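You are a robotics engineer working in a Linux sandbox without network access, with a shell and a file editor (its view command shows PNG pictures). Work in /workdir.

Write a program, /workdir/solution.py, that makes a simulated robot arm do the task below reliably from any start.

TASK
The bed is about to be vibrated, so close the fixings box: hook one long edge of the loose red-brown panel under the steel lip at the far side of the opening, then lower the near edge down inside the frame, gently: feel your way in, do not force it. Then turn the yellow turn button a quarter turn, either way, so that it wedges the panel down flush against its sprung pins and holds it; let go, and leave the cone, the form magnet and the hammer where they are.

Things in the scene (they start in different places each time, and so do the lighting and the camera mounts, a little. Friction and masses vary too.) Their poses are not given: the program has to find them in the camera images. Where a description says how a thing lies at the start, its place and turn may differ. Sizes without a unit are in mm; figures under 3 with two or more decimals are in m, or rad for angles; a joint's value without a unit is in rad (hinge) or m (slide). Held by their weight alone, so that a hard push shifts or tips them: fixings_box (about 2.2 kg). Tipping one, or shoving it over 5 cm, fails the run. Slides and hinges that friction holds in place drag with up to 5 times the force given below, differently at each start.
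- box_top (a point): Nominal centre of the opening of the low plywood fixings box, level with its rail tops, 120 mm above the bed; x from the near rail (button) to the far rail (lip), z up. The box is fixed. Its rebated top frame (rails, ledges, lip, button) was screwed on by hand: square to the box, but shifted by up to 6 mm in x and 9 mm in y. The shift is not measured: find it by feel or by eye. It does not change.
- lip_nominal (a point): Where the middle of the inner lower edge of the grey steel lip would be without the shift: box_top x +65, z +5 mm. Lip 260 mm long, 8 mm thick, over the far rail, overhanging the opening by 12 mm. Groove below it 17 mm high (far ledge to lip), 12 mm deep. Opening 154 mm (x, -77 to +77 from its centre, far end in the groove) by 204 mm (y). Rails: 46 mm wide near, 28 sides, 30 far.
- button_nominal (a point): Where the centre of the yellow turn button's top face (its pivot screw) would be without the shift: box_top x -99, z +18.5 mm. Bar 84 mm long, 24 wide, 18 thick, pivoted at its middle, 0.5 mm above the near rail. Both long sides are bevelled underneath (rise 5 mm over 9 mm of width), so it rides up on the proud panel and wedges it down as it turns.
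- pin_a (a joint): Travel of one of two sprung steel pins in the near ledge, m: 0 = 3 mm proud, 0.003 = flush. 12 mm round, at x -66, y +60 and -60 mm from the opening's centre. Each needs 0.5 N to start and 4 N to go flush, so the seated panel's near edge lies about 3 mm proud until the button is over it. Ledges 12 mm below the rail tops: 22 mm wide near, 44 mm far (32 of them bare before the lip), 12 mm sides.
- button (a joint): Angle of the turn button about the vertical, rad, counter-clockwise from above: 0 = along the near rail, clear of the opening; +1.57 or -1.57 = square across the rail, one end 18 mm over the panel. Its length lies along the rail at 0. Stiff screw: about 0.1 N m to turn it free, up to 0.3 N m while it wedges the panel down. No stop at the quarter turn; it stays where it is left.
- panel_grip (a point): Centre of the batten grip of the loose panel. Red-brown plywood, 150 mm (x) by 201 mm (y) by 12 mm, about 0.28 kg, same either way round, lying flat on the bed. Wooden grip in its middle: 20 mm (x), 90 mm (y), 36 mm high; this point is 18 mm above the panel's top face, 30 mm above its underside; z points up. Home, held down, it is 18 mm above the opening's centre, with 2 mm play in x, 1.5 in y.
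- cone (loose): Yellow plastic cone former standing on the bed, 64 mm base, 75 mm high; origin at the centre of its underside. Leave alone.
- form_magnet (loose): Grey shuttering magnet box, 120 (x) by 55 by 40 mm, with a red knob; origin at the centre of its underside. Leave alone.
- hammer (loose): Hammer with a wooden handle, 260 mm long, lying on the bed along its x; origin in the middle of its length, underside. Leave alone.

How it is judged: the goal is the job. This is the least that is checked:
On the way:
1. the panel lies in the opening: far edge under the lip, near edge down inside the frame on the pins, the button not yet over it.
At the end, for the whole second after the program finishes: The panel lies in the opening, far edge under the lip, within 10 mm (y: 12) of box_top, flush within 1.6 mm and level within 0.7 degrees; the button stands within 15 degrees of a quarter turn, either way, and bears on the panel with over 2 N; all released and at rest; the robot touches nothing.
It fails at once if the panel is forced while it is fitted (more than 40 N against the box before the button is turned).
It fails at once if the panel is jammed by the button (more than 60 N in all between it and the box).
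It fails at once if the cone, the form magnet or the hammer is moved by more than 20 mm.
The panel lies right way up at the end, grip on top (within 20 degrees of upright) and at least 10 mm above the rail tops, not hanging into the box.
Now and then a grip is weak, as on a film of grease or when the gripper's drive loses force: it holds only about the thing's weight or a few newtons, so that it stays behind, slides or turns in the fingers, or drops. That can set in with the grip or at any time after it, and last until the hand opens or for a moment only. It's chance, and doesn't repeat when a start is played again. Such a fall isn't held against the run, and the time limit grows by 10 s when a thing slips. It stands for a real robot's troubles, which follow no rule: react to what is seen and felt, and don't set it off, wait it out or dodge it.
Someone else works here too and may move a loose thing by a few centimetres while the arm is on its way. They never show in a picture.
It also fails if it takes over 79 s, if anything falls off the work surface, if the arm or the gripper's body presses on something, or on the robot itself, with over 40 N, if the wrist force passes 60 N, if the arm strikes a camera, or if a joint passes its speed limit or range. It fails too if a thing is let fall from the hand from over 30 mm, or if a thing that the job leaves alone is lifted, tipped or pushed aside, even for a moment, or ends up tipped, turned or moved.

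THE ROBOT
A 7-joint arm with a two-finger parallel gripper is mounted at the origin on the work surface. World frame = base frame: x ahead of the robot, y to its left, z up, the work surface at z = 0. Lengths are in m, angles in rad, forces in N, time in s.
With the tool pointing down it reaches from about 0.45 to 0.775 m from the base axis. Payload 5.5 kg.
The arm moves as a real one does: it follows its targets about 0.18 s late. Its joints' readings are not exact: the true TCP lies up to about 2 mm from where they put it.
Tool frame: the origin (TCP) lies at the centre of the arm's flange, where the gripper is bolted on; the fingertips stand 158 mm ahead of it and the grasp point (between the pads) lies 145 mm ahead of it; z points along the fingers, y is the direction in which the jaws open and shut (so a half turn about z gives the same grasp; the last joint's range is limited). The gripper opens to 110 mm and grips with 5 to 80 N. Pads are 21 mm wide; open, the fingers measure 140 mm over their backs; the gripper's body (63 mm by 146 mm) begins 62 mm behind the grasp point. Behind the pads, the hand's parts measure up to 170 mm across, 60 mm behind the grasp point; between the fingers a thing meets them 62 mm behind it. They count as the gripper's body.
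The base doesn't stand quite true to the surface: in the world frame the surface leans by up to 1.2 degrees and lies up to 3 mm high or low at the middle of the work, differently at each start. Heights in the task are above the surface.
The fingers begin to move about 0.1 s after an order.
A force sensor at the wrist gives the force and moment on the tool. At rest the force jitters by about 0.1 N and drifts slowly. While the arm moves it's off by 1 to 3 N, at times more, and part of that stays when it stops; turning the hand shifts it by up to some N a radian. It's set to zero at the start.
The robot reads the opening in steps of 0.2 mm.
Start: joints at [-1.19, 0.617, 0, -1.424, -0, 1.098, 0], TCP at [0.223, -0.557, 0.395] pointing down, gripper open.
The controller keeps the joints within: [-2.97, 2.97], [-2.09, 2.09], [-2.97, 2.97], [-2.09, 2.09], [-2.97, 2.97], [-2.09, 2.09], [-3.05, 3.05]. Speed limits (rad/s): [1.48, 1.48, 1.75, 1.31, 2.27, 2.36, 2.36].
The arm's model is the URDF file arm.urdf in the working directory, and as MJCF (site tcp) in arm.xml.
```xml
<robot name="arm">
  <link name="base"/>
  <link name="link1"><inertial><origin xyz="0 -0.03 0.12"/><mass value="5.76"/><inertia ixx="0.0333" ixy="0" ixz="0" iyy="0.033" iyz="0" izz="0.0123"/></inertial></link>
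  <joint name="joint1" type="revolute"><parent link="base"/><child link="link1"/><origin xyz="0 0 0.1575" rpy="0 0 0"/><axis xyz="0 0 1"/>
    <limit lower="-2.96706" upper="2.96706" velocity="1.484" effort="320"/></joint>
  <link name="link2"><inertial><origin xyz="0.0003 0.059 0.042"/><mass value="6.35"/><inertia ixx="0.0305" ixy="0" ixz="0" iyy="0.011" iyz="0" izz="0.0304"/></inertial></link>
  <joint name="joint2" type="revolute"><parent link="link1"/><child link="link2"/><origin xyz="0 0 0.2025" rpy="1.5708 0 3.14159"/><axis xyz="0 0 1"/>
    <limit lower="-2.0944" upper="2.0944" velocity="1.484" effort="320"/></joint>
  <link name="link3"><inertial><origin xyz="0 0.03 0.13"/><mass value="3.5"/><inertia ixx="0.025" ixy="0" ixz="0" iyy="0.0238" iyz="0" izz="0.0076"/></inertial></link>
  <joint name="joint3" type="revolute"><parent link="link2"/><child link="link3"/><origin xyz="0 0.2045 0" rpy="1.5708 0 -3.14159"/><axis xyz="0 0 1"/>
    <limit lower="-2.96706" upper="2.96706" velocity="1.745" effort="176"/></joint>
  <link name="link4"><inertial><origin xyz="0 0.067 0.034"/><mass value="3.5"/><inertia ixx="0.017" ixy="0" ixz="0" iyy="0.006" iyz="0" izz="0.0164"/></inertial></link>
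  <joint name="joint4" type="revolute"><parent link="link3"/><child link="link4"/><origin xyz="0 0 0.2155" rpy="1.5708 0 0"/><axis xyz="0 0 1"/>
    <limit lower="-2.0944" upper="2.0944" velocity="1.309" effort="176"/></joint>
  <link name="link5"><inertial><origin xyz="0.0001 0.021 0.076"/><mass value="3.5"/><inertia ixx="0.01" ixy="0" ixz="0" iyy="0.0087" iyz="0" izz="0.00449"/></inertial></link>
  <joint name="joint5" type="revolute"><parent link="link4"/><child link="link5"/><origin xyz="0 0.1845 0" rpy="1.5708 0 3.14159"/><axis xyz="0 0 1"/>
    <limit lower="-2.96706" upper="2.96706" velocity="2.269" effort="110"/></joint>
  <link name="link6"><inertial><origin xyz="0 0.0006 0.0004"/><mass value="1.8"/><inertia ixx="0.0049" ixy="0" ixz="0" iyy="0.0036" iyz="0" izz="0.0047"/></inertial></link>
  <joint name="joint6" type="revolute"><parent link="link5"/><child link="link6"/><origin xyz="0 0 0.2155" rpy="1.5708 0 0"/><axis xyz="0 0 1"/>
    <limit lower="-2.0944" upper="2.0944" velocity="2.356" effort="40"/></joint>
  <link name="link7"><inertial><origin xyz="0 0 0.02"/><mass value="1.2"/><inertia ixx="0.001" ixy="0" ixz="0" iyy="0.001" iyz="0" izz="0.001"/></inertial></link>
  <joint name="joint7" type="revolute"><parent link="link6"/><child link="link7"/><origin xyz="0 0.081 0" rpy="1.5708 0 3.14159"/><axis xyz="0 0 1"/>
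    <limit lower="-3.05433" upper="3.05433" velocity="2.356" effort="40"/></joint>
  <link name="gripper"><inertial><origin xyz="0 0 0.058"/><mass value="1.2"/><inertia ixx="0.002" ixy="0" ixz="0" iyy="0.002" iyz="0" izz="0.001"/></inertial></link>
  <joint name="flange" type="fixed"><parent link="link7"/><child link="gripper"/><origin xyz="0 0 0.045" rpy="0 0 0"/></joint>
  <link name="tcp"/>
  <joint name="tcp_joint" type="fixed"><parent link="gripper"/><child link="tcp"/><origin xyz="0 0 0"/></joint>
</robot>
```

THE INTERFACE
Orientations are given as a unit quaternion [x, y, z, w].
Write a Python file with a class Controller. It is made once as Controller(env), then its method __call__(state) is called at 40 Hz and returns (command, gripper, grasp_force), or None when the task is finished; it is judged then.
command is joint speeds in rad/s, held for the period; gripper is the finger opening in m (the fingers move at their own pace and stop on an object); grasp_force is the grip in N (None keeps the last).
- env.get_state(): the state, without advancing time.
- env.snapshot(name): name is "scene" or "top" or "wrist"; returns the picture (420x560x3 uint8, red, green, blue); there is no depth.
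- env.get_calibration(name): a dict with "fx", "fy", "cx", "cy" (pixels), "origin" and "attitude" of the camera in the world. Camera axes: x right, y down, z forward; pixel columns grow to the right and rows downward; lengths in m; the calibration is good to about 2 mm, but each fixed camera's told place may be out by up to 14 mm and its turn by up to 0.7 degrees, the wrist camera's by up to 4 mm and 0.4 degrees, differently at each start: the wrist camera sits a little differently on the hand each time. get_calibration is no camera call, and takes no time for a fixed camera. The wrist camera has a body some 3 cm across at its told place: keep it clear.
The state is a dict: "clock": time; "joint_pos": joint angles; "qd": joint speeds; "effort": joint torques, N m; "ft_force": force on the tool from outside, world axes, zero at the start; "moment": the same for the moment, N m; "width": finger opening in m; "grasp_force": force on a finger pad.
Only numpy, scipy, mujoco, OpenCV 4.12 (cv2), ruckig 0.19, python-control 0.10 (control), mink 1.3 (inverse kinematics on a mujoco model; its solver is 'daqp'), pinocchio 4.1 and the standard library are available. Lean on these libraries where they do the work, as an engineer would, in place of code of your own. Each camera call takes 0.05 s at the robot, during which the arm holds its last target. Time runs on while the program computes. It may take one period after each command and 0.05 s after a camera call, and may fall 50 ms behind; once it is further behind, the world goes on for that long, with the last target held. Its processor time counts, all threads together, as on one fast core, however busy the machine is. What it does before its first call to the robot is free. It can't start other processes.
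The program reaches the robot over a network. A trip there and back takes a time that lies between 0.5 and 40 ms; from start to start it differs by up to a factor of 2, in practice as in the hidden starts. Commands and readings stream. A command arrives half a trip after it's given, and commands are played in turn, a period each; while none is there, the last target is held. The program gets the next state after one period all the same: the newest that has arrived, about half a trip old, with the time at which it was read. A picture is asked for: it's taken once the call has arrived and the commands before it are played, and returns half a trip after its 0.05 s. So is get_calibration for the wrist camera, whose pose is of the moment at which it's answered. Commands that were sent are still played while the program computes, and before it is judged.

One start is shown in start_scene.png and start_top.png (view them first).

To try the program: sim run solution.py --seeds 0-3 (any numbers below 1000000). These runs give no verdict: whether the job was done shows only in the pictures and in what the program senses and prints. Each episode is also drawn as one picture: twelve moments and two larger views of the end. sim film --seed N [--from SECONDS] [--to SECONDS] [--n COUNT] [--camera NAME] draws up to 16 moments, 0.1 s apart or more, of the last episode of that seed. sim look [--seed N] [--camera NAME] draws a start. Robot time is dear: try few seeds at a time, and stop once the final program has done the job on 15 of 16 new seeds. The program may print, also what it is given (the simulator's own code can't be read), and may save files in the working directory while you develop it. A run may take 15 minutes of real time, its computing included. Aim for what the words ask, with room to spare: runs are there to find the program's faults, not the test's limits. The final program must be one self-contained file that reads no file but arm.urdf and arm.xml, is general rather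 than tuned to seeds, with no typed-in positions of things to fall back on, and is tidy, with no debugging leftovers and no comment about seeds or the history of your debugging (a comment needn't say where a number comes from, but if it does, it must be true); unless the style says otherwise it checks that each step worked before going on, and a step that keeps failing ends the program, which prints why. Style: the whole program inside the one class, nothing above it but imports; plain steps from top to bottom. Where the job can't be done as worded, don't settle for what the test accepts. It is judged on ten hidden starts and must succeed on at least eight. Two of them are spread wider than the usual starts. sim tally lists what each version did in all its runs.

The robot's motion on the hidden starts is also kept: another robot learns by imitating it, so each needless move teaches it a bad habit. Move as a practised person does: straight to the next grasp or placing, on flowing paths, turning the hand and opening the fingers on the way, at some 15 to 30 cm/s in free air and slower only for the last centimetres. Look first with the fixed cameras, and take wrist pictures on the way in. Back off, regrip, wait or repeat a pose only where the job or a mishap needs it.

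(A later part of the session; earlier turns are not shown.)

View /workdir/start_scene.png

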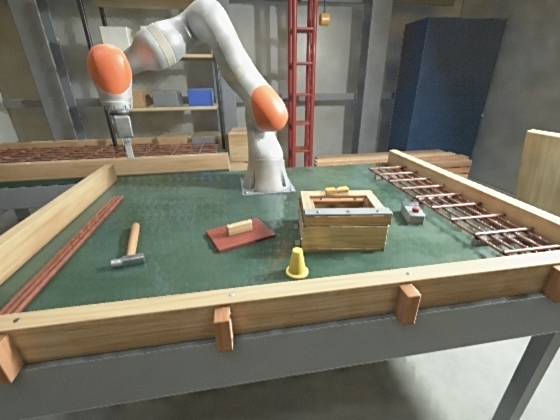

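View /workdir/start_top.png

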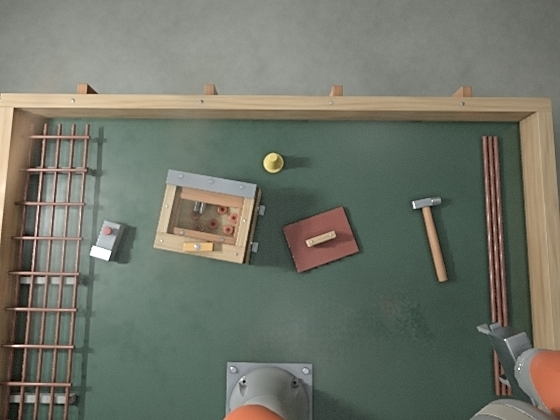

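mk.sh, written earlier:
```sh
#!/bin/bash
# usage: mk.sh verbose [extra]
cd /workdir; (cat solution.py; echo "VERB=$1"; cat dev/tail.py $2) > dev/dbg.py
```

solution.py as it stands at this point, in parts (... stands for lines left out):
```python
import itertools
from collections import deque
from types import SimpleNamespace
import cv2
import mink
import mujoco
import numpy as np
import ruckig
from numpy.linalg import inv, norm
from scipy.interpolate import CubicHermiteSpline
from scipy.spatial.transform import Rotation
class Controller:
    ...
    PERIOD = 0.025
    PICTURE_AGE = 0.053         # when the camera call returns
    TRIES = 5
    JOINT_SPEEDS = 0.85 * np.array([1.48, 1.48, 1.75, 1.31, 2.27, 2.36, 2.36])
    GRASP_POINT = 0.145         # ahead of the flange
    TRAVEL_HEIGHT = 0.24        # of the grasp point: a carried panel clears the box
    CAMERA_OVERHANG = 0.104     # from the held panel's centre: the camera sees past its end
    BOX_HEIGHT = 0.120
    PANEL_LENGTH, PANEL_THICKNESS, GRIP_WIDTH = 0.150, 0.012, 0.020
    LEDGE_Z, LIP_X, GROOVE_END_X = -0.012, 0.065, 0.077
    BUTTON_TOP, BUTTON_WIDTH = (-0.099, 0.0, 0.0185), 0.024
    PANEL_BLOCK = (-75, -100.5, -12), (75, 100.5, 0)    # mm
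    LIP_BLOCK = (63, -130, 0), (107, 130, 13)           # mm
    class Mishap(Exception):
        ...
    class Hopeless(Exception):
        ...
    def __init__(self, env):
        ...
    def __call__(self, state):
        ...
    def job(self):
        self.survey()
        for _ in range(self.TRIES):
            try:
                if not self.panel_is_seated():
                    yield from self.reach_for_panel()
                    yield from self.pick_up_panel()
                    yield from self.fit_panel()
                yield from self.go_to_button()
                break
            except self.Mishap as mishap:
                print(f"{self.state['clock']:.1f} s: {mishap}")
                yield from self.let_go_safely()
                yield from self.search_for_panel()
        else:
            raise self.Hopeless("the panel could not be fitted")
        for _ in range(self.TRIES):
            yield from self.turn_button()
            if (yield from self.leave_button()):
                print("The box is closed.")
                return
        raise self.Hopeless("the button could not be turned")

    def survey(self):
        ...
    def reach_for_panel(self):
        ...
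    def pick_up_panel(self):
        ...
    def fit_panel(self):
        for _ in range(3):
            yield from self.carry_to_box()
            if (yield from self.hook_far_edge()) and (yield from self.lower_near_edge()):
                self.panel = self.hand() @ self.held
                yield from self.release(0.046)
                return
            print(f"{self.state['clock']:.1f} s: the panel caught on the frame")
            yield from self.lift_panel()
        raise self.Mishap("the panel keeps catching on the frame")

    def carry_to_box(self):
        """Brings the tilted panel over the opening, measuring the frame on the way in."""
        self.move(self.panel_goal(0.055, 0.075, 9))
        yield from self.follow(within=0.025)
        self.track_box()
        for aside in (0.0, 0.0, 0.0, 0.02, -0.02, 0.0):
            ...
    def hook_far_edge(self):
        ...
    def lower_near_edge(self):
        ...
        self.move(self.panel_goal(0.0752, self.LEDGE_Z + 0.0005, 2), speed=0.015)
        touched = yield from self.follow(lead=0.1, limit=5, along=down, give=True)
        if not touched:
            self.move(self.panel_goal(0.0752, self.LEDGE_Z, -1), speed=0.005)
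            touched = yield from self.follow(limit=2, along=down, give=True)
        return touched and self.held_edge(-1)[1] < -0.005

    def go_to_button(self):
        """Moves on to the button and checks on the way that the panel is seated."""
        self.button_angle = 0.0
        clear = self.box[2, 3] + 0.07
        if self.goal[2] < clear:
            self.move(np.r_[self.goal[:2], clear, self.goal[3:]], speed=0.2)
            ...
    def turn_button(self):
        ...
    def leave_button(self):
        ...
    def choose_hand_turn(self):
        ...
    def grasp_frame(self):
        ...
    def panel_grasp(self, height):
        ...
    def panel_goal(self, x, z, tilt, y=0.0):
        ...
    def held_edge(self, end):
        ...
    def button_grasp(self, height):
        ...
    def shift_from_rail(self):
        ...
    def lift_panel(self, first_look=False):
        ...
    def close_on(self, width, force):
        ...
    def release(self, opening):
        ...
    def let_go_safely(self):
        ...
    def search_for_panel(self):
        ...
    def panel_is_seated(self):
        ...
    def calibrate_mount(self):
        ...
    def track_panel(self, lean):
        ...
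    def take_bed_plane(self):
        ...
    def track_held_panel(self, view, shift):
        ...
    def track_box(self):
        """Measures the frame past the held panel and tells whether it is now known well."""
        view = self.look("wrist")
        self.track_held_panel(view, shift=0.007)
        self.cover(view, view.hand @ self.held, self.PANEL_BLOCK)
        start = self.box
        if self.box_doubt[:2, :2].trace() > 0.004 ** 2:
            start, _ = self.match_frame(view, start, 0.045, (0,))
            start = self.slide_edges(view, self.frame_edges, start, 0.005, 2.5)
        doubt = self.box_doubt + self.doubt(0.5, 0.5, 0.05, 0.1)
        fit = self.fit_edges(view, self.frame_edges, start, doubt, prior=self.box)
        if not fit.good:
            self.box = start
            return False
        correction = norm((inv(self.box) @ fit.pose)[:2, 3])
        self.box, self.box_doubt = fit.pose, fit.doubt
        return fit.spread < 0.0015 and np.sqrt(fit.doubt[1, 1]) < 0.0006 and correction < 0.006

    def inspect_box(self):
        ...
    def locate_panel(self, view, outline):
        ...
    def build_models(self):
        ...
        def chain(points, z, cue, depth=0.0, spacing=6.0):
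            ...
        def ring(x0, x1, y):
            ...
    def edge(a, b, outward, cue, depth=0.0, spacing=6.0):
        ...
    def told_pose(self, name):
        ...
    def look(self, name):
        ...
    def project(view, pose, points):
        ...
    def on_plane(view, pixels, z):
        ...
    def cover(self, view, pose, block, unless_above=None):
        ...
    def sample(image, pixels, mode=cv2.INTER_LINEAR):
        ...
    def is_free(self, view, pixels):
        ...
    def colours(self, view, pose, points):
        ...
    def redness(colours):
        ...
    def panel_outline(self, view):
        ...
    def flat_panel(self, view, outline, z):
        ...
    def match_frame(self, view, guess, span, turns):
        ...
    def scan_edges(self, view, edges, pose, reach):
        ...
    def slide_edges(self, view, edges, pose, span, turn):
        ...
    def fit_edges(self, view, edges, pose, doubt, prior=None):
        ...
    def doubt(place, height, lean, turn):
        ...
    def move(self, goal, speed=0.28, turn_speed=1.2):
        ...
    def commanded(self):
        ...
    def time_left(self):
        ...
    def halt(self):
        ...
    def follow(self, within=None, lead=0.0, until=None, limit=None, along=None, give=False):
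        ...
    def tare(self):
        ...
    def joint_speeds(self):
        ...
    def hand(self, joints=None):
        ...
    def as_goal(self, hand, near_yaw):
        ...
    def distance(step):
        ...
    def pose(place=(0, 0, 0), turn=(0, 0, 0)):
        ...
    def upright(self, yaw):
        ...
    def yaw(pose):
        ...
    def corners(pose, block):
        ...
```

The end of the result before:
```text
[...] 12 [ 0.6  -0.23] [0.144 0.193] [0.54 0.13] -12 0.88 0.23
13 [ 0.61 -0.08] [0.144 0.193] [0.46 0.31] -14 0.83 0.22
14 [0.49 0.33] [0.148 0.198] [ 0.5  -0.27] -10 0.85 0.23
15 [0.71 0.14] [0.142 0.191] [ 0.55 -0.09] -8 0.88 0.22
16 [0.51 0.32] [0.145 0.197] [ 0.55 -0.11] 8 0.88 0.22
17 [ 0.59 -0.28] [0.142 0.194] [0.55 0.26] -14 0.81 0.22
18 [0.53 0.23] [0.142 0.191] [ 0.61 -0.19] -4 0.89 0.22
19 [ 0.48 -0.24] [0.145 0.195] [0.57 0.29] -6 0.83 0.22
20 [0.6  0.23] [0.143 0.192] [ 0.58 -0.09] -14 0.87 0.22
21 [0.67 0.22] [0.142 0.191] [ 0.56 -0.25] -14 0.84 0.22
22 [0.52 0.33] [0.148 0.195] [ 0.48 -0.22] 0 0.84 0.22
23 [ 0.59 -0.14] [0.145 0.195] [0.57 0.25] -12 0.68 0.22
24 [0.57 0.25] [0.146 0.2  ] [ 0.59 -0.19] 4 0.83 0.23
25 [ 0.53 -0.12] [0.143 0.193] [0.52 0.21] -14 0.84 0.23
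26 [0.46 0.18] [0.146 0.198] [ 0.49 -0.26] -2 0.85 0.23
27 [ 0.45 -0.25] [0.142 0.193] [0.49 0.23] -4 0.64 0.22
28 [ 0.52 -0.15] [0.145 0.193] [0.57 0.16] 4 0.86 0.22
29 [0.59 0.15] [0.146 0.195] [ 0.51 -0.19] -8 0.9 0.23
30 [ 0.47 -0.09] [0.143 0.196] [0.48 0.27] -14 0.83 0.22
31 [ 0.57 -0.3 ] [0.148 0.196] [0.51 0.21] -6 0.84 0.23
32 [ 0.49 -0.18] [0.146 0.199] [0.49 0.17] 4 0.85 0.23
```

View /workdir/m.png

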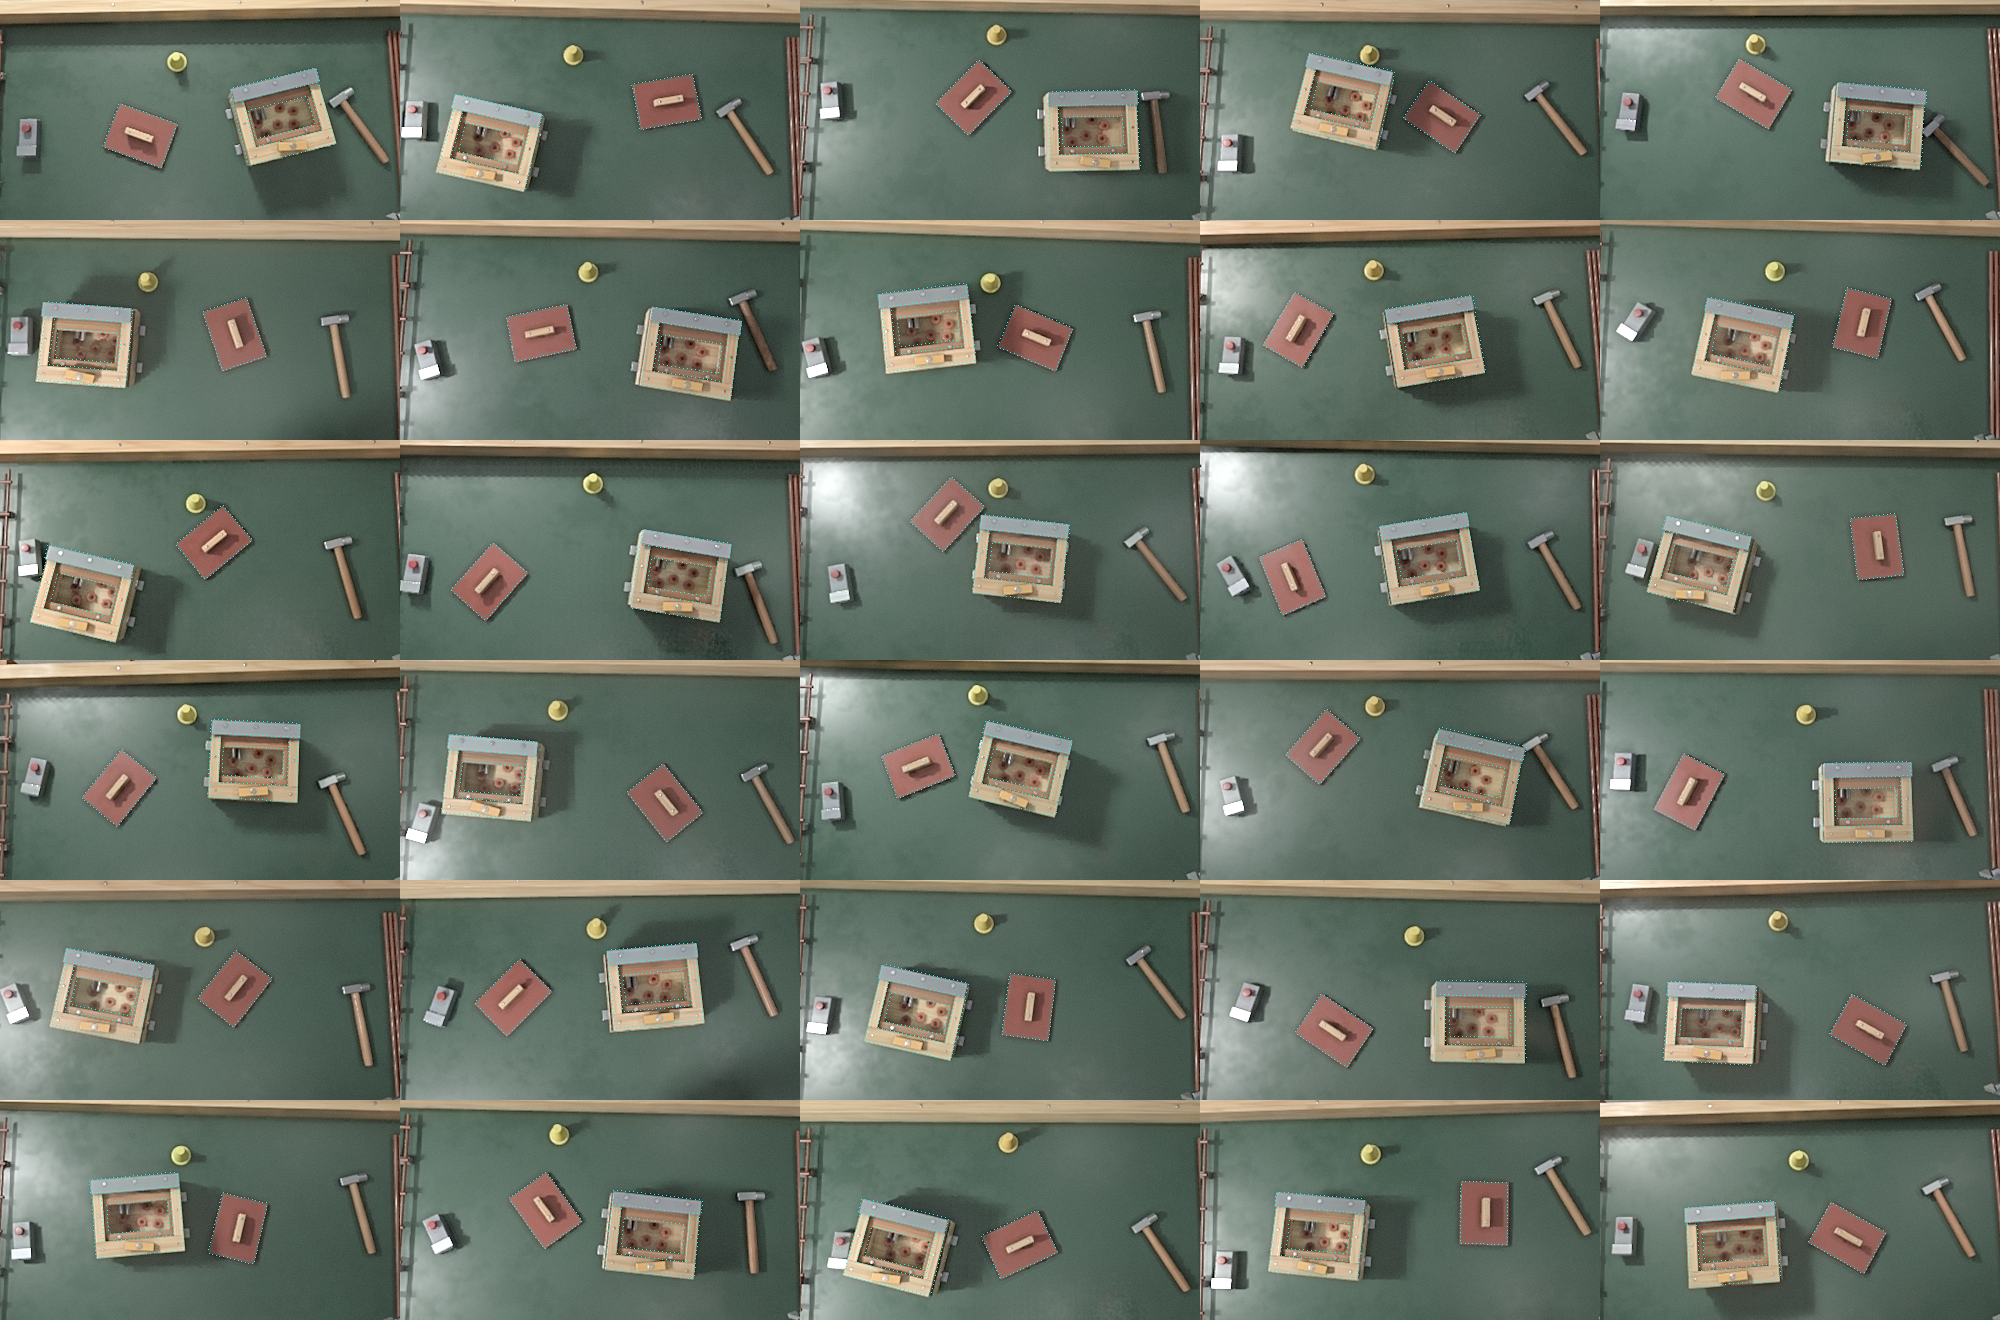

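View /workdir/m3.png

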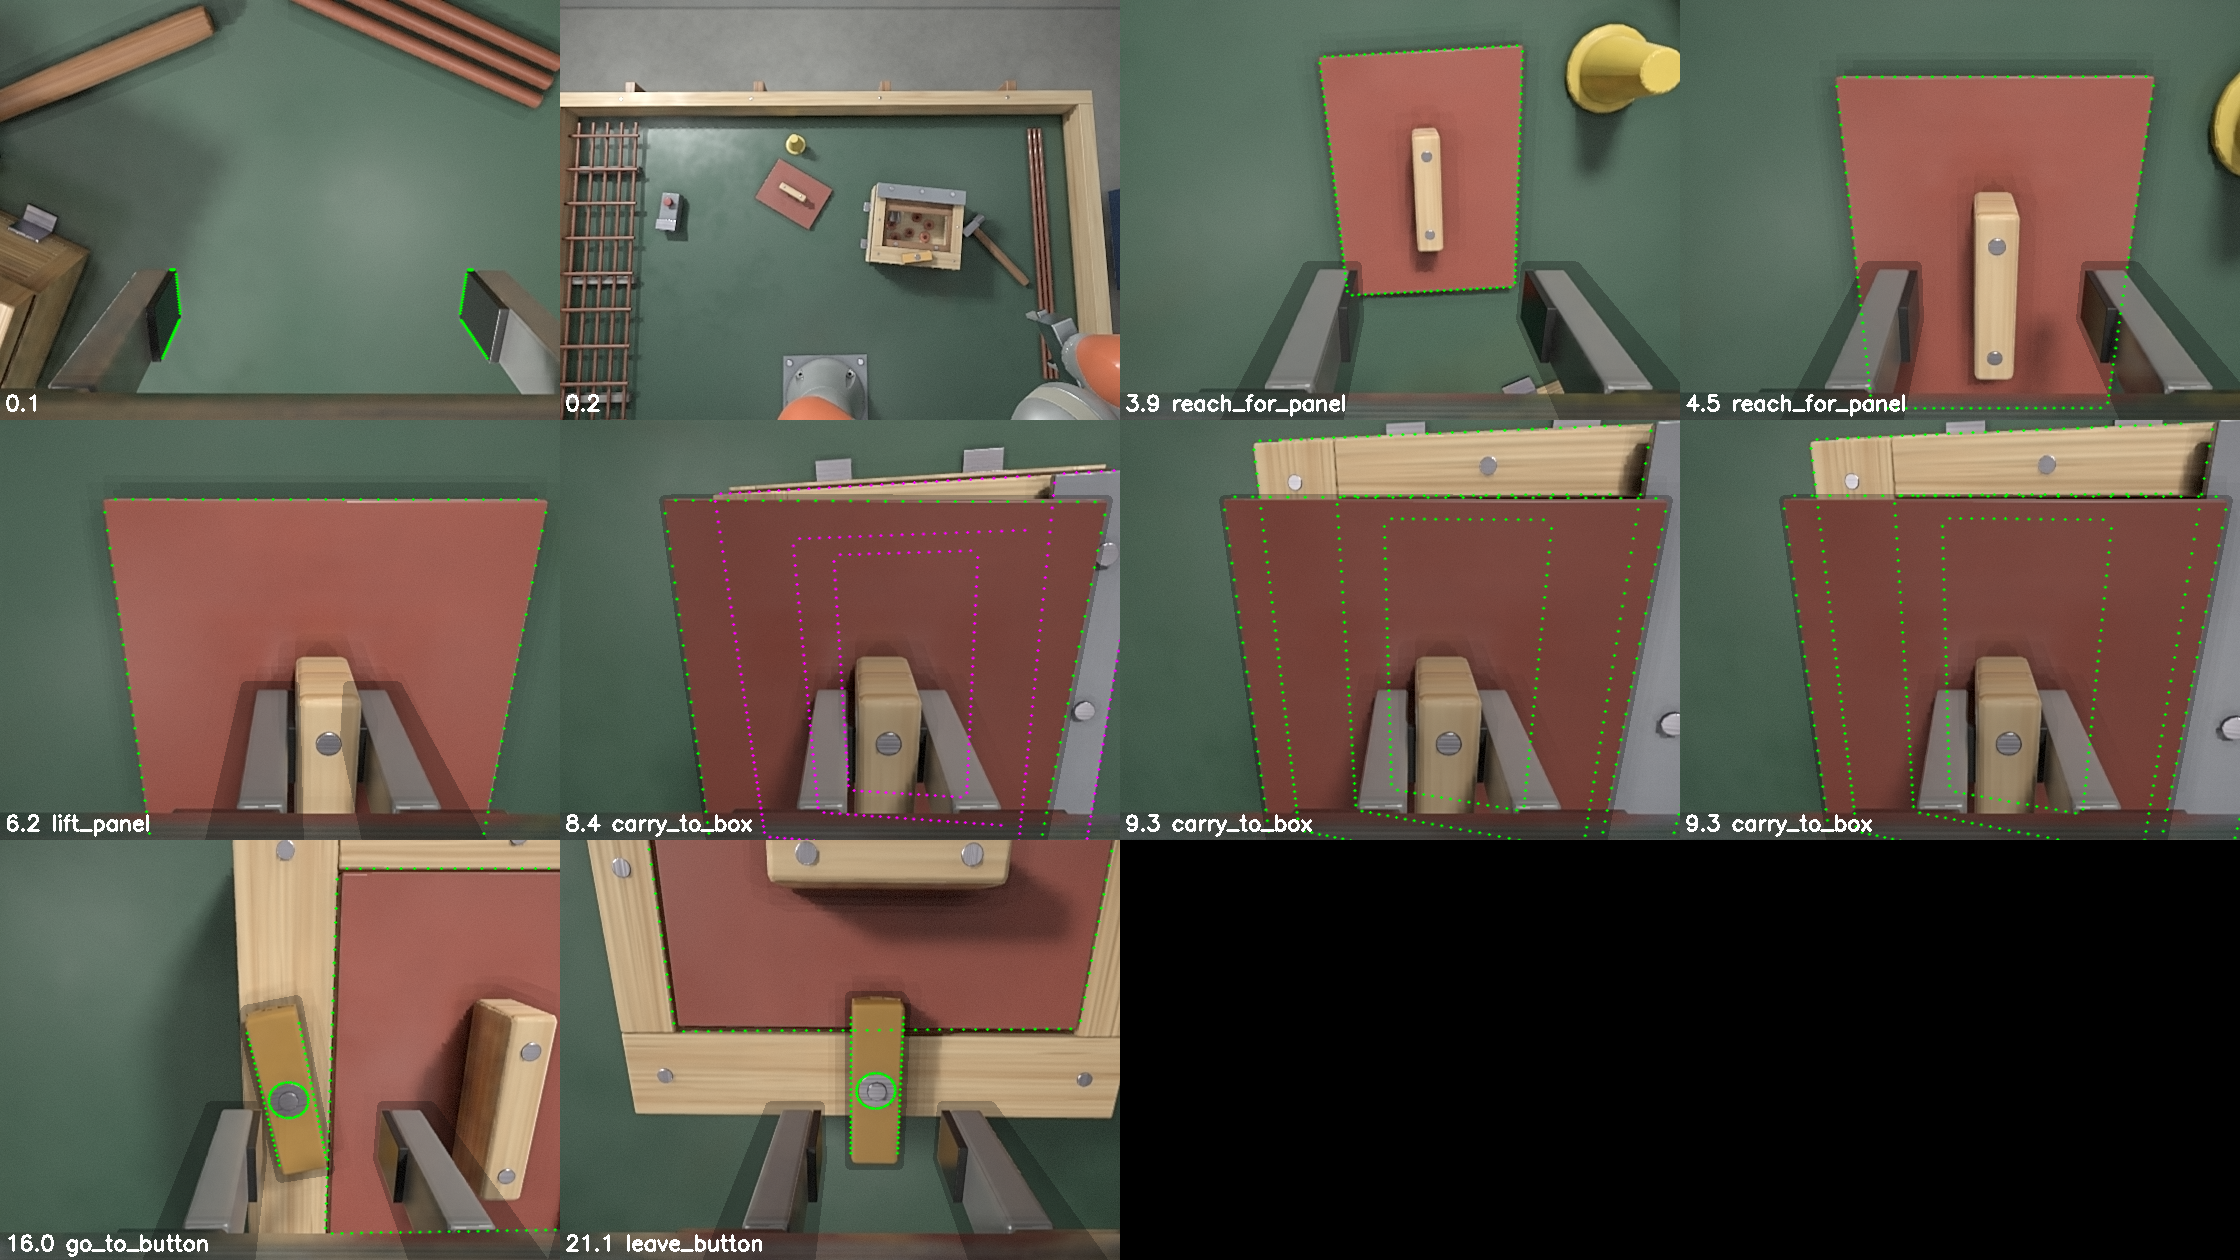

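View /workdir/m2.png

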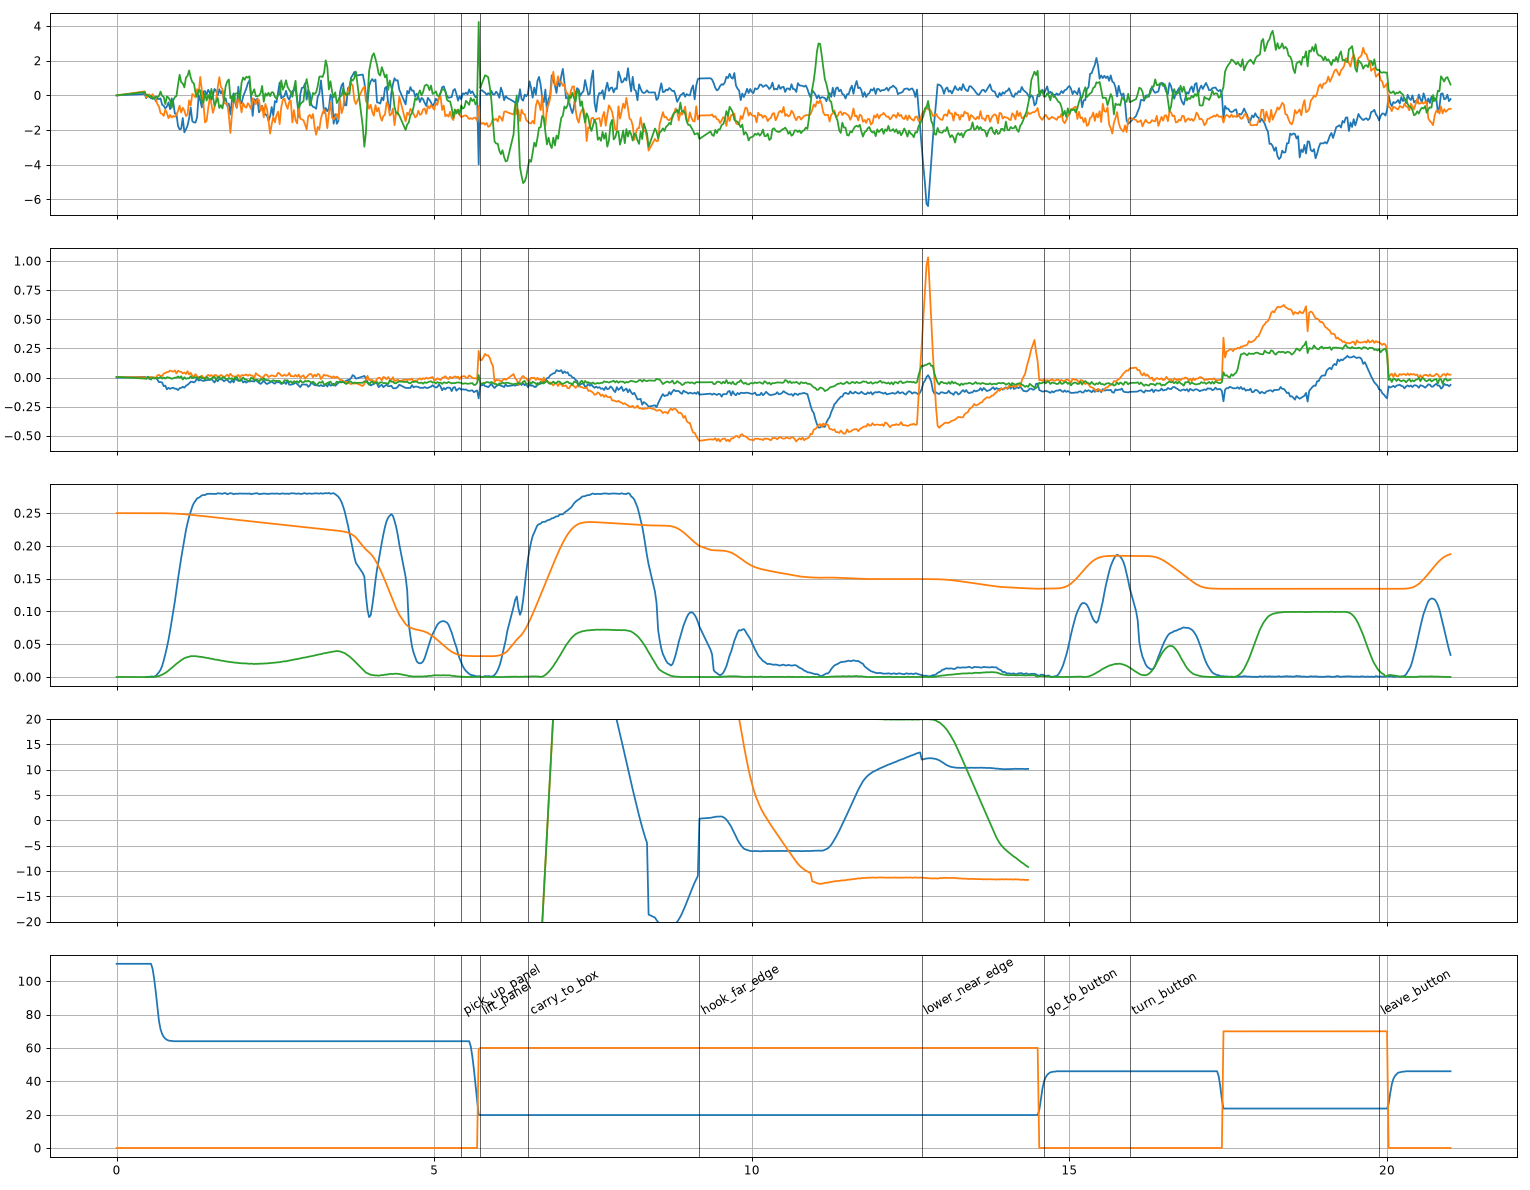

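```bash
cd /workdir; dev/mk.sh 0; sim run dev/dbg.py --seeds 6-11 | grep -v drawn; cat > dev/strips.py <<'E'
import pickle,cv2,numpy as np,sys,glob,os
sys.path.insert(0,'.')
from solution import Controller as C
rows=[]
for n in sorted(glob.glob('data/r_*'),key=os.path.getmtime)[-int(sys.argv[1]):]:
    D=pickle.load(open(n,'rb')); V=[v for v in D['views'] if v.by=='carry_to_box']; B=[v for v in D['views'] if v.by=='go_to_button']
    if not V or not B: continue
    r=[]
    for v in (V[0],V[-1],B[0]):
        im=v.image[:120,:,::-1].copy()
        for k,E,f in v.fits:
            if k=='frame_edges':
                for q in C.project(v,f.pose,E[::3,:3]): cv2.circle(im,tuple(np.int32(np.clip(q,-999,999)*16)),12,(255,0,0) if f.good else (255,0,255),-1,cv2.LINE_AA,4)
        r.append(im)
    cv2.putText(r[0],n[5:-4],(5,115),0,.6,(255,255,255),2); rows.append(np.hstack(r))
cv2.imwrite('m.png',cv2.resize(np.vstack(rows),None,fx=1.18,fy=1.18,interpolation=cv2.INTER_CUBIC))
E
python dev/strips.py 11
```

View /workdir/m.png

```text
seed 6: ran (21.43 s, 0.3 s of it while the program computed)
  peaks (forces smoothed over 0.04 s; joint_speed as a share of its limit): {'wrist_N': 5.73, 'joint_speed': 0.46}
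  printed:
    The box is closed.
    data/r_18160.pkl box [549.49, 283.2, 124.94, 0.87, 0.13, -3.29] panel in box [3.38, 0.31, 3.06, -0.03, -0.01, -0.02] button -88.9
seed 7: ran (98.23 s, 0.47 s of it while the program computed)
  peaks (forces smoothed over 0.04 s; joint_speed as a share of its limit): {'wrist_N': 3.98, 'joint_speed': 0.41}
  printed:
    6.5 s: the panel has slipped out of the fingers
    12.4 s: the panel has slipped out of the fingers
    24.3 s: the panel caught on the frame
    29.0 s: the panel caught on the frame
    33.7 s: the panel caught on the frame
    34.4 s: the panel keeps catching on the frame
    51.7 s: the panel caught on the frame
    56.4 s: the panel caught on the frame
    61.0 s: the panel caught on the frame
    61.8 s: the panel keeps catching on the frame
    79.0 s: the panel caught on the frame
    83.7 s: the panel caught on the frame
    88.4 s: the panel caught on the frame
    89.1 s: the panel keeps catching on the frame
    Stopped: the panel could not be fitted
    data/r_93043.pkl box [525.52, -294.6, 124.91, -1.08, 0.24, -7.47] panel in box [-9.03, 457.55, -107.65, 0.18, 0.47, -157.55] button 0.0
seed 8: ran (21.55 s, 0.32 s of it while the program computed)
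  peaks (forces smoothed over 0.04 s; joint_speed as a share of its limit): {'wrist_N': 5.05, 'joint_speed': 0.49}; upsets: ['panel was moved 16 mm at 3.1 s']
  printed:
    The box is closed.
    data/r_8631.pkl box [584.38, 157.65, 120.69, 0.23, 0.42, 8.34] panel in box [2.85, 0.14, 2.36, 0.3, -0.13, 0.02] button -88.3
seed 9: ran (23.76 s, 0.26 s of it while the program computed)
  peaks (forces smoothed over 0.04 s; joint_speed as a share of its limit): {'wrist_N': 6.12, 'joint_speed': 0.55}; upsets: ['panel was moved 22 mm at 4.4 s']
  printed:
    The box is closed.
    data/r_27704.pkl box [555.32, -147.13, 122.57, 0.09, 0.67, 8.41] panel in box [-1.44, 0.66, 1.07, 0.87, 0.08, -0.08] button 90.9
seed 10: ran (21.33 s, 0.25 s of it while the program computed)
  peaks (forces smoothed over 0.04 s; joint_speed as a share of its limit): {'wrist_N': 6.38, 'joint_speed': 0.42}
  printed:
    The box is closed.
    data/r_50027.pkl box [519.94, 109.99, 124.21, 0.92, -0.19, -9.78] panel in box [2.72, 0.32, 2.77, 0.22, -0.12, -0.05] button -89.4
seed 11: ran (22.2 s, 0.24 s of it while the program computed)
  peaks (forces smoothed over 0.04 s; joint_speed as a share of its limit): {'wrist_N': 11.64, 'joint_speed': 0.42}
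  printed:
    The box is closed.
    data/r_30593.pkl box [462.9, 316.19, 114.82, -0.43, 0.66, -13.0] panel in box [3.59, 0.01, 3.71, 0.09, 0.28, -0.14] button -89.6
6 run
```

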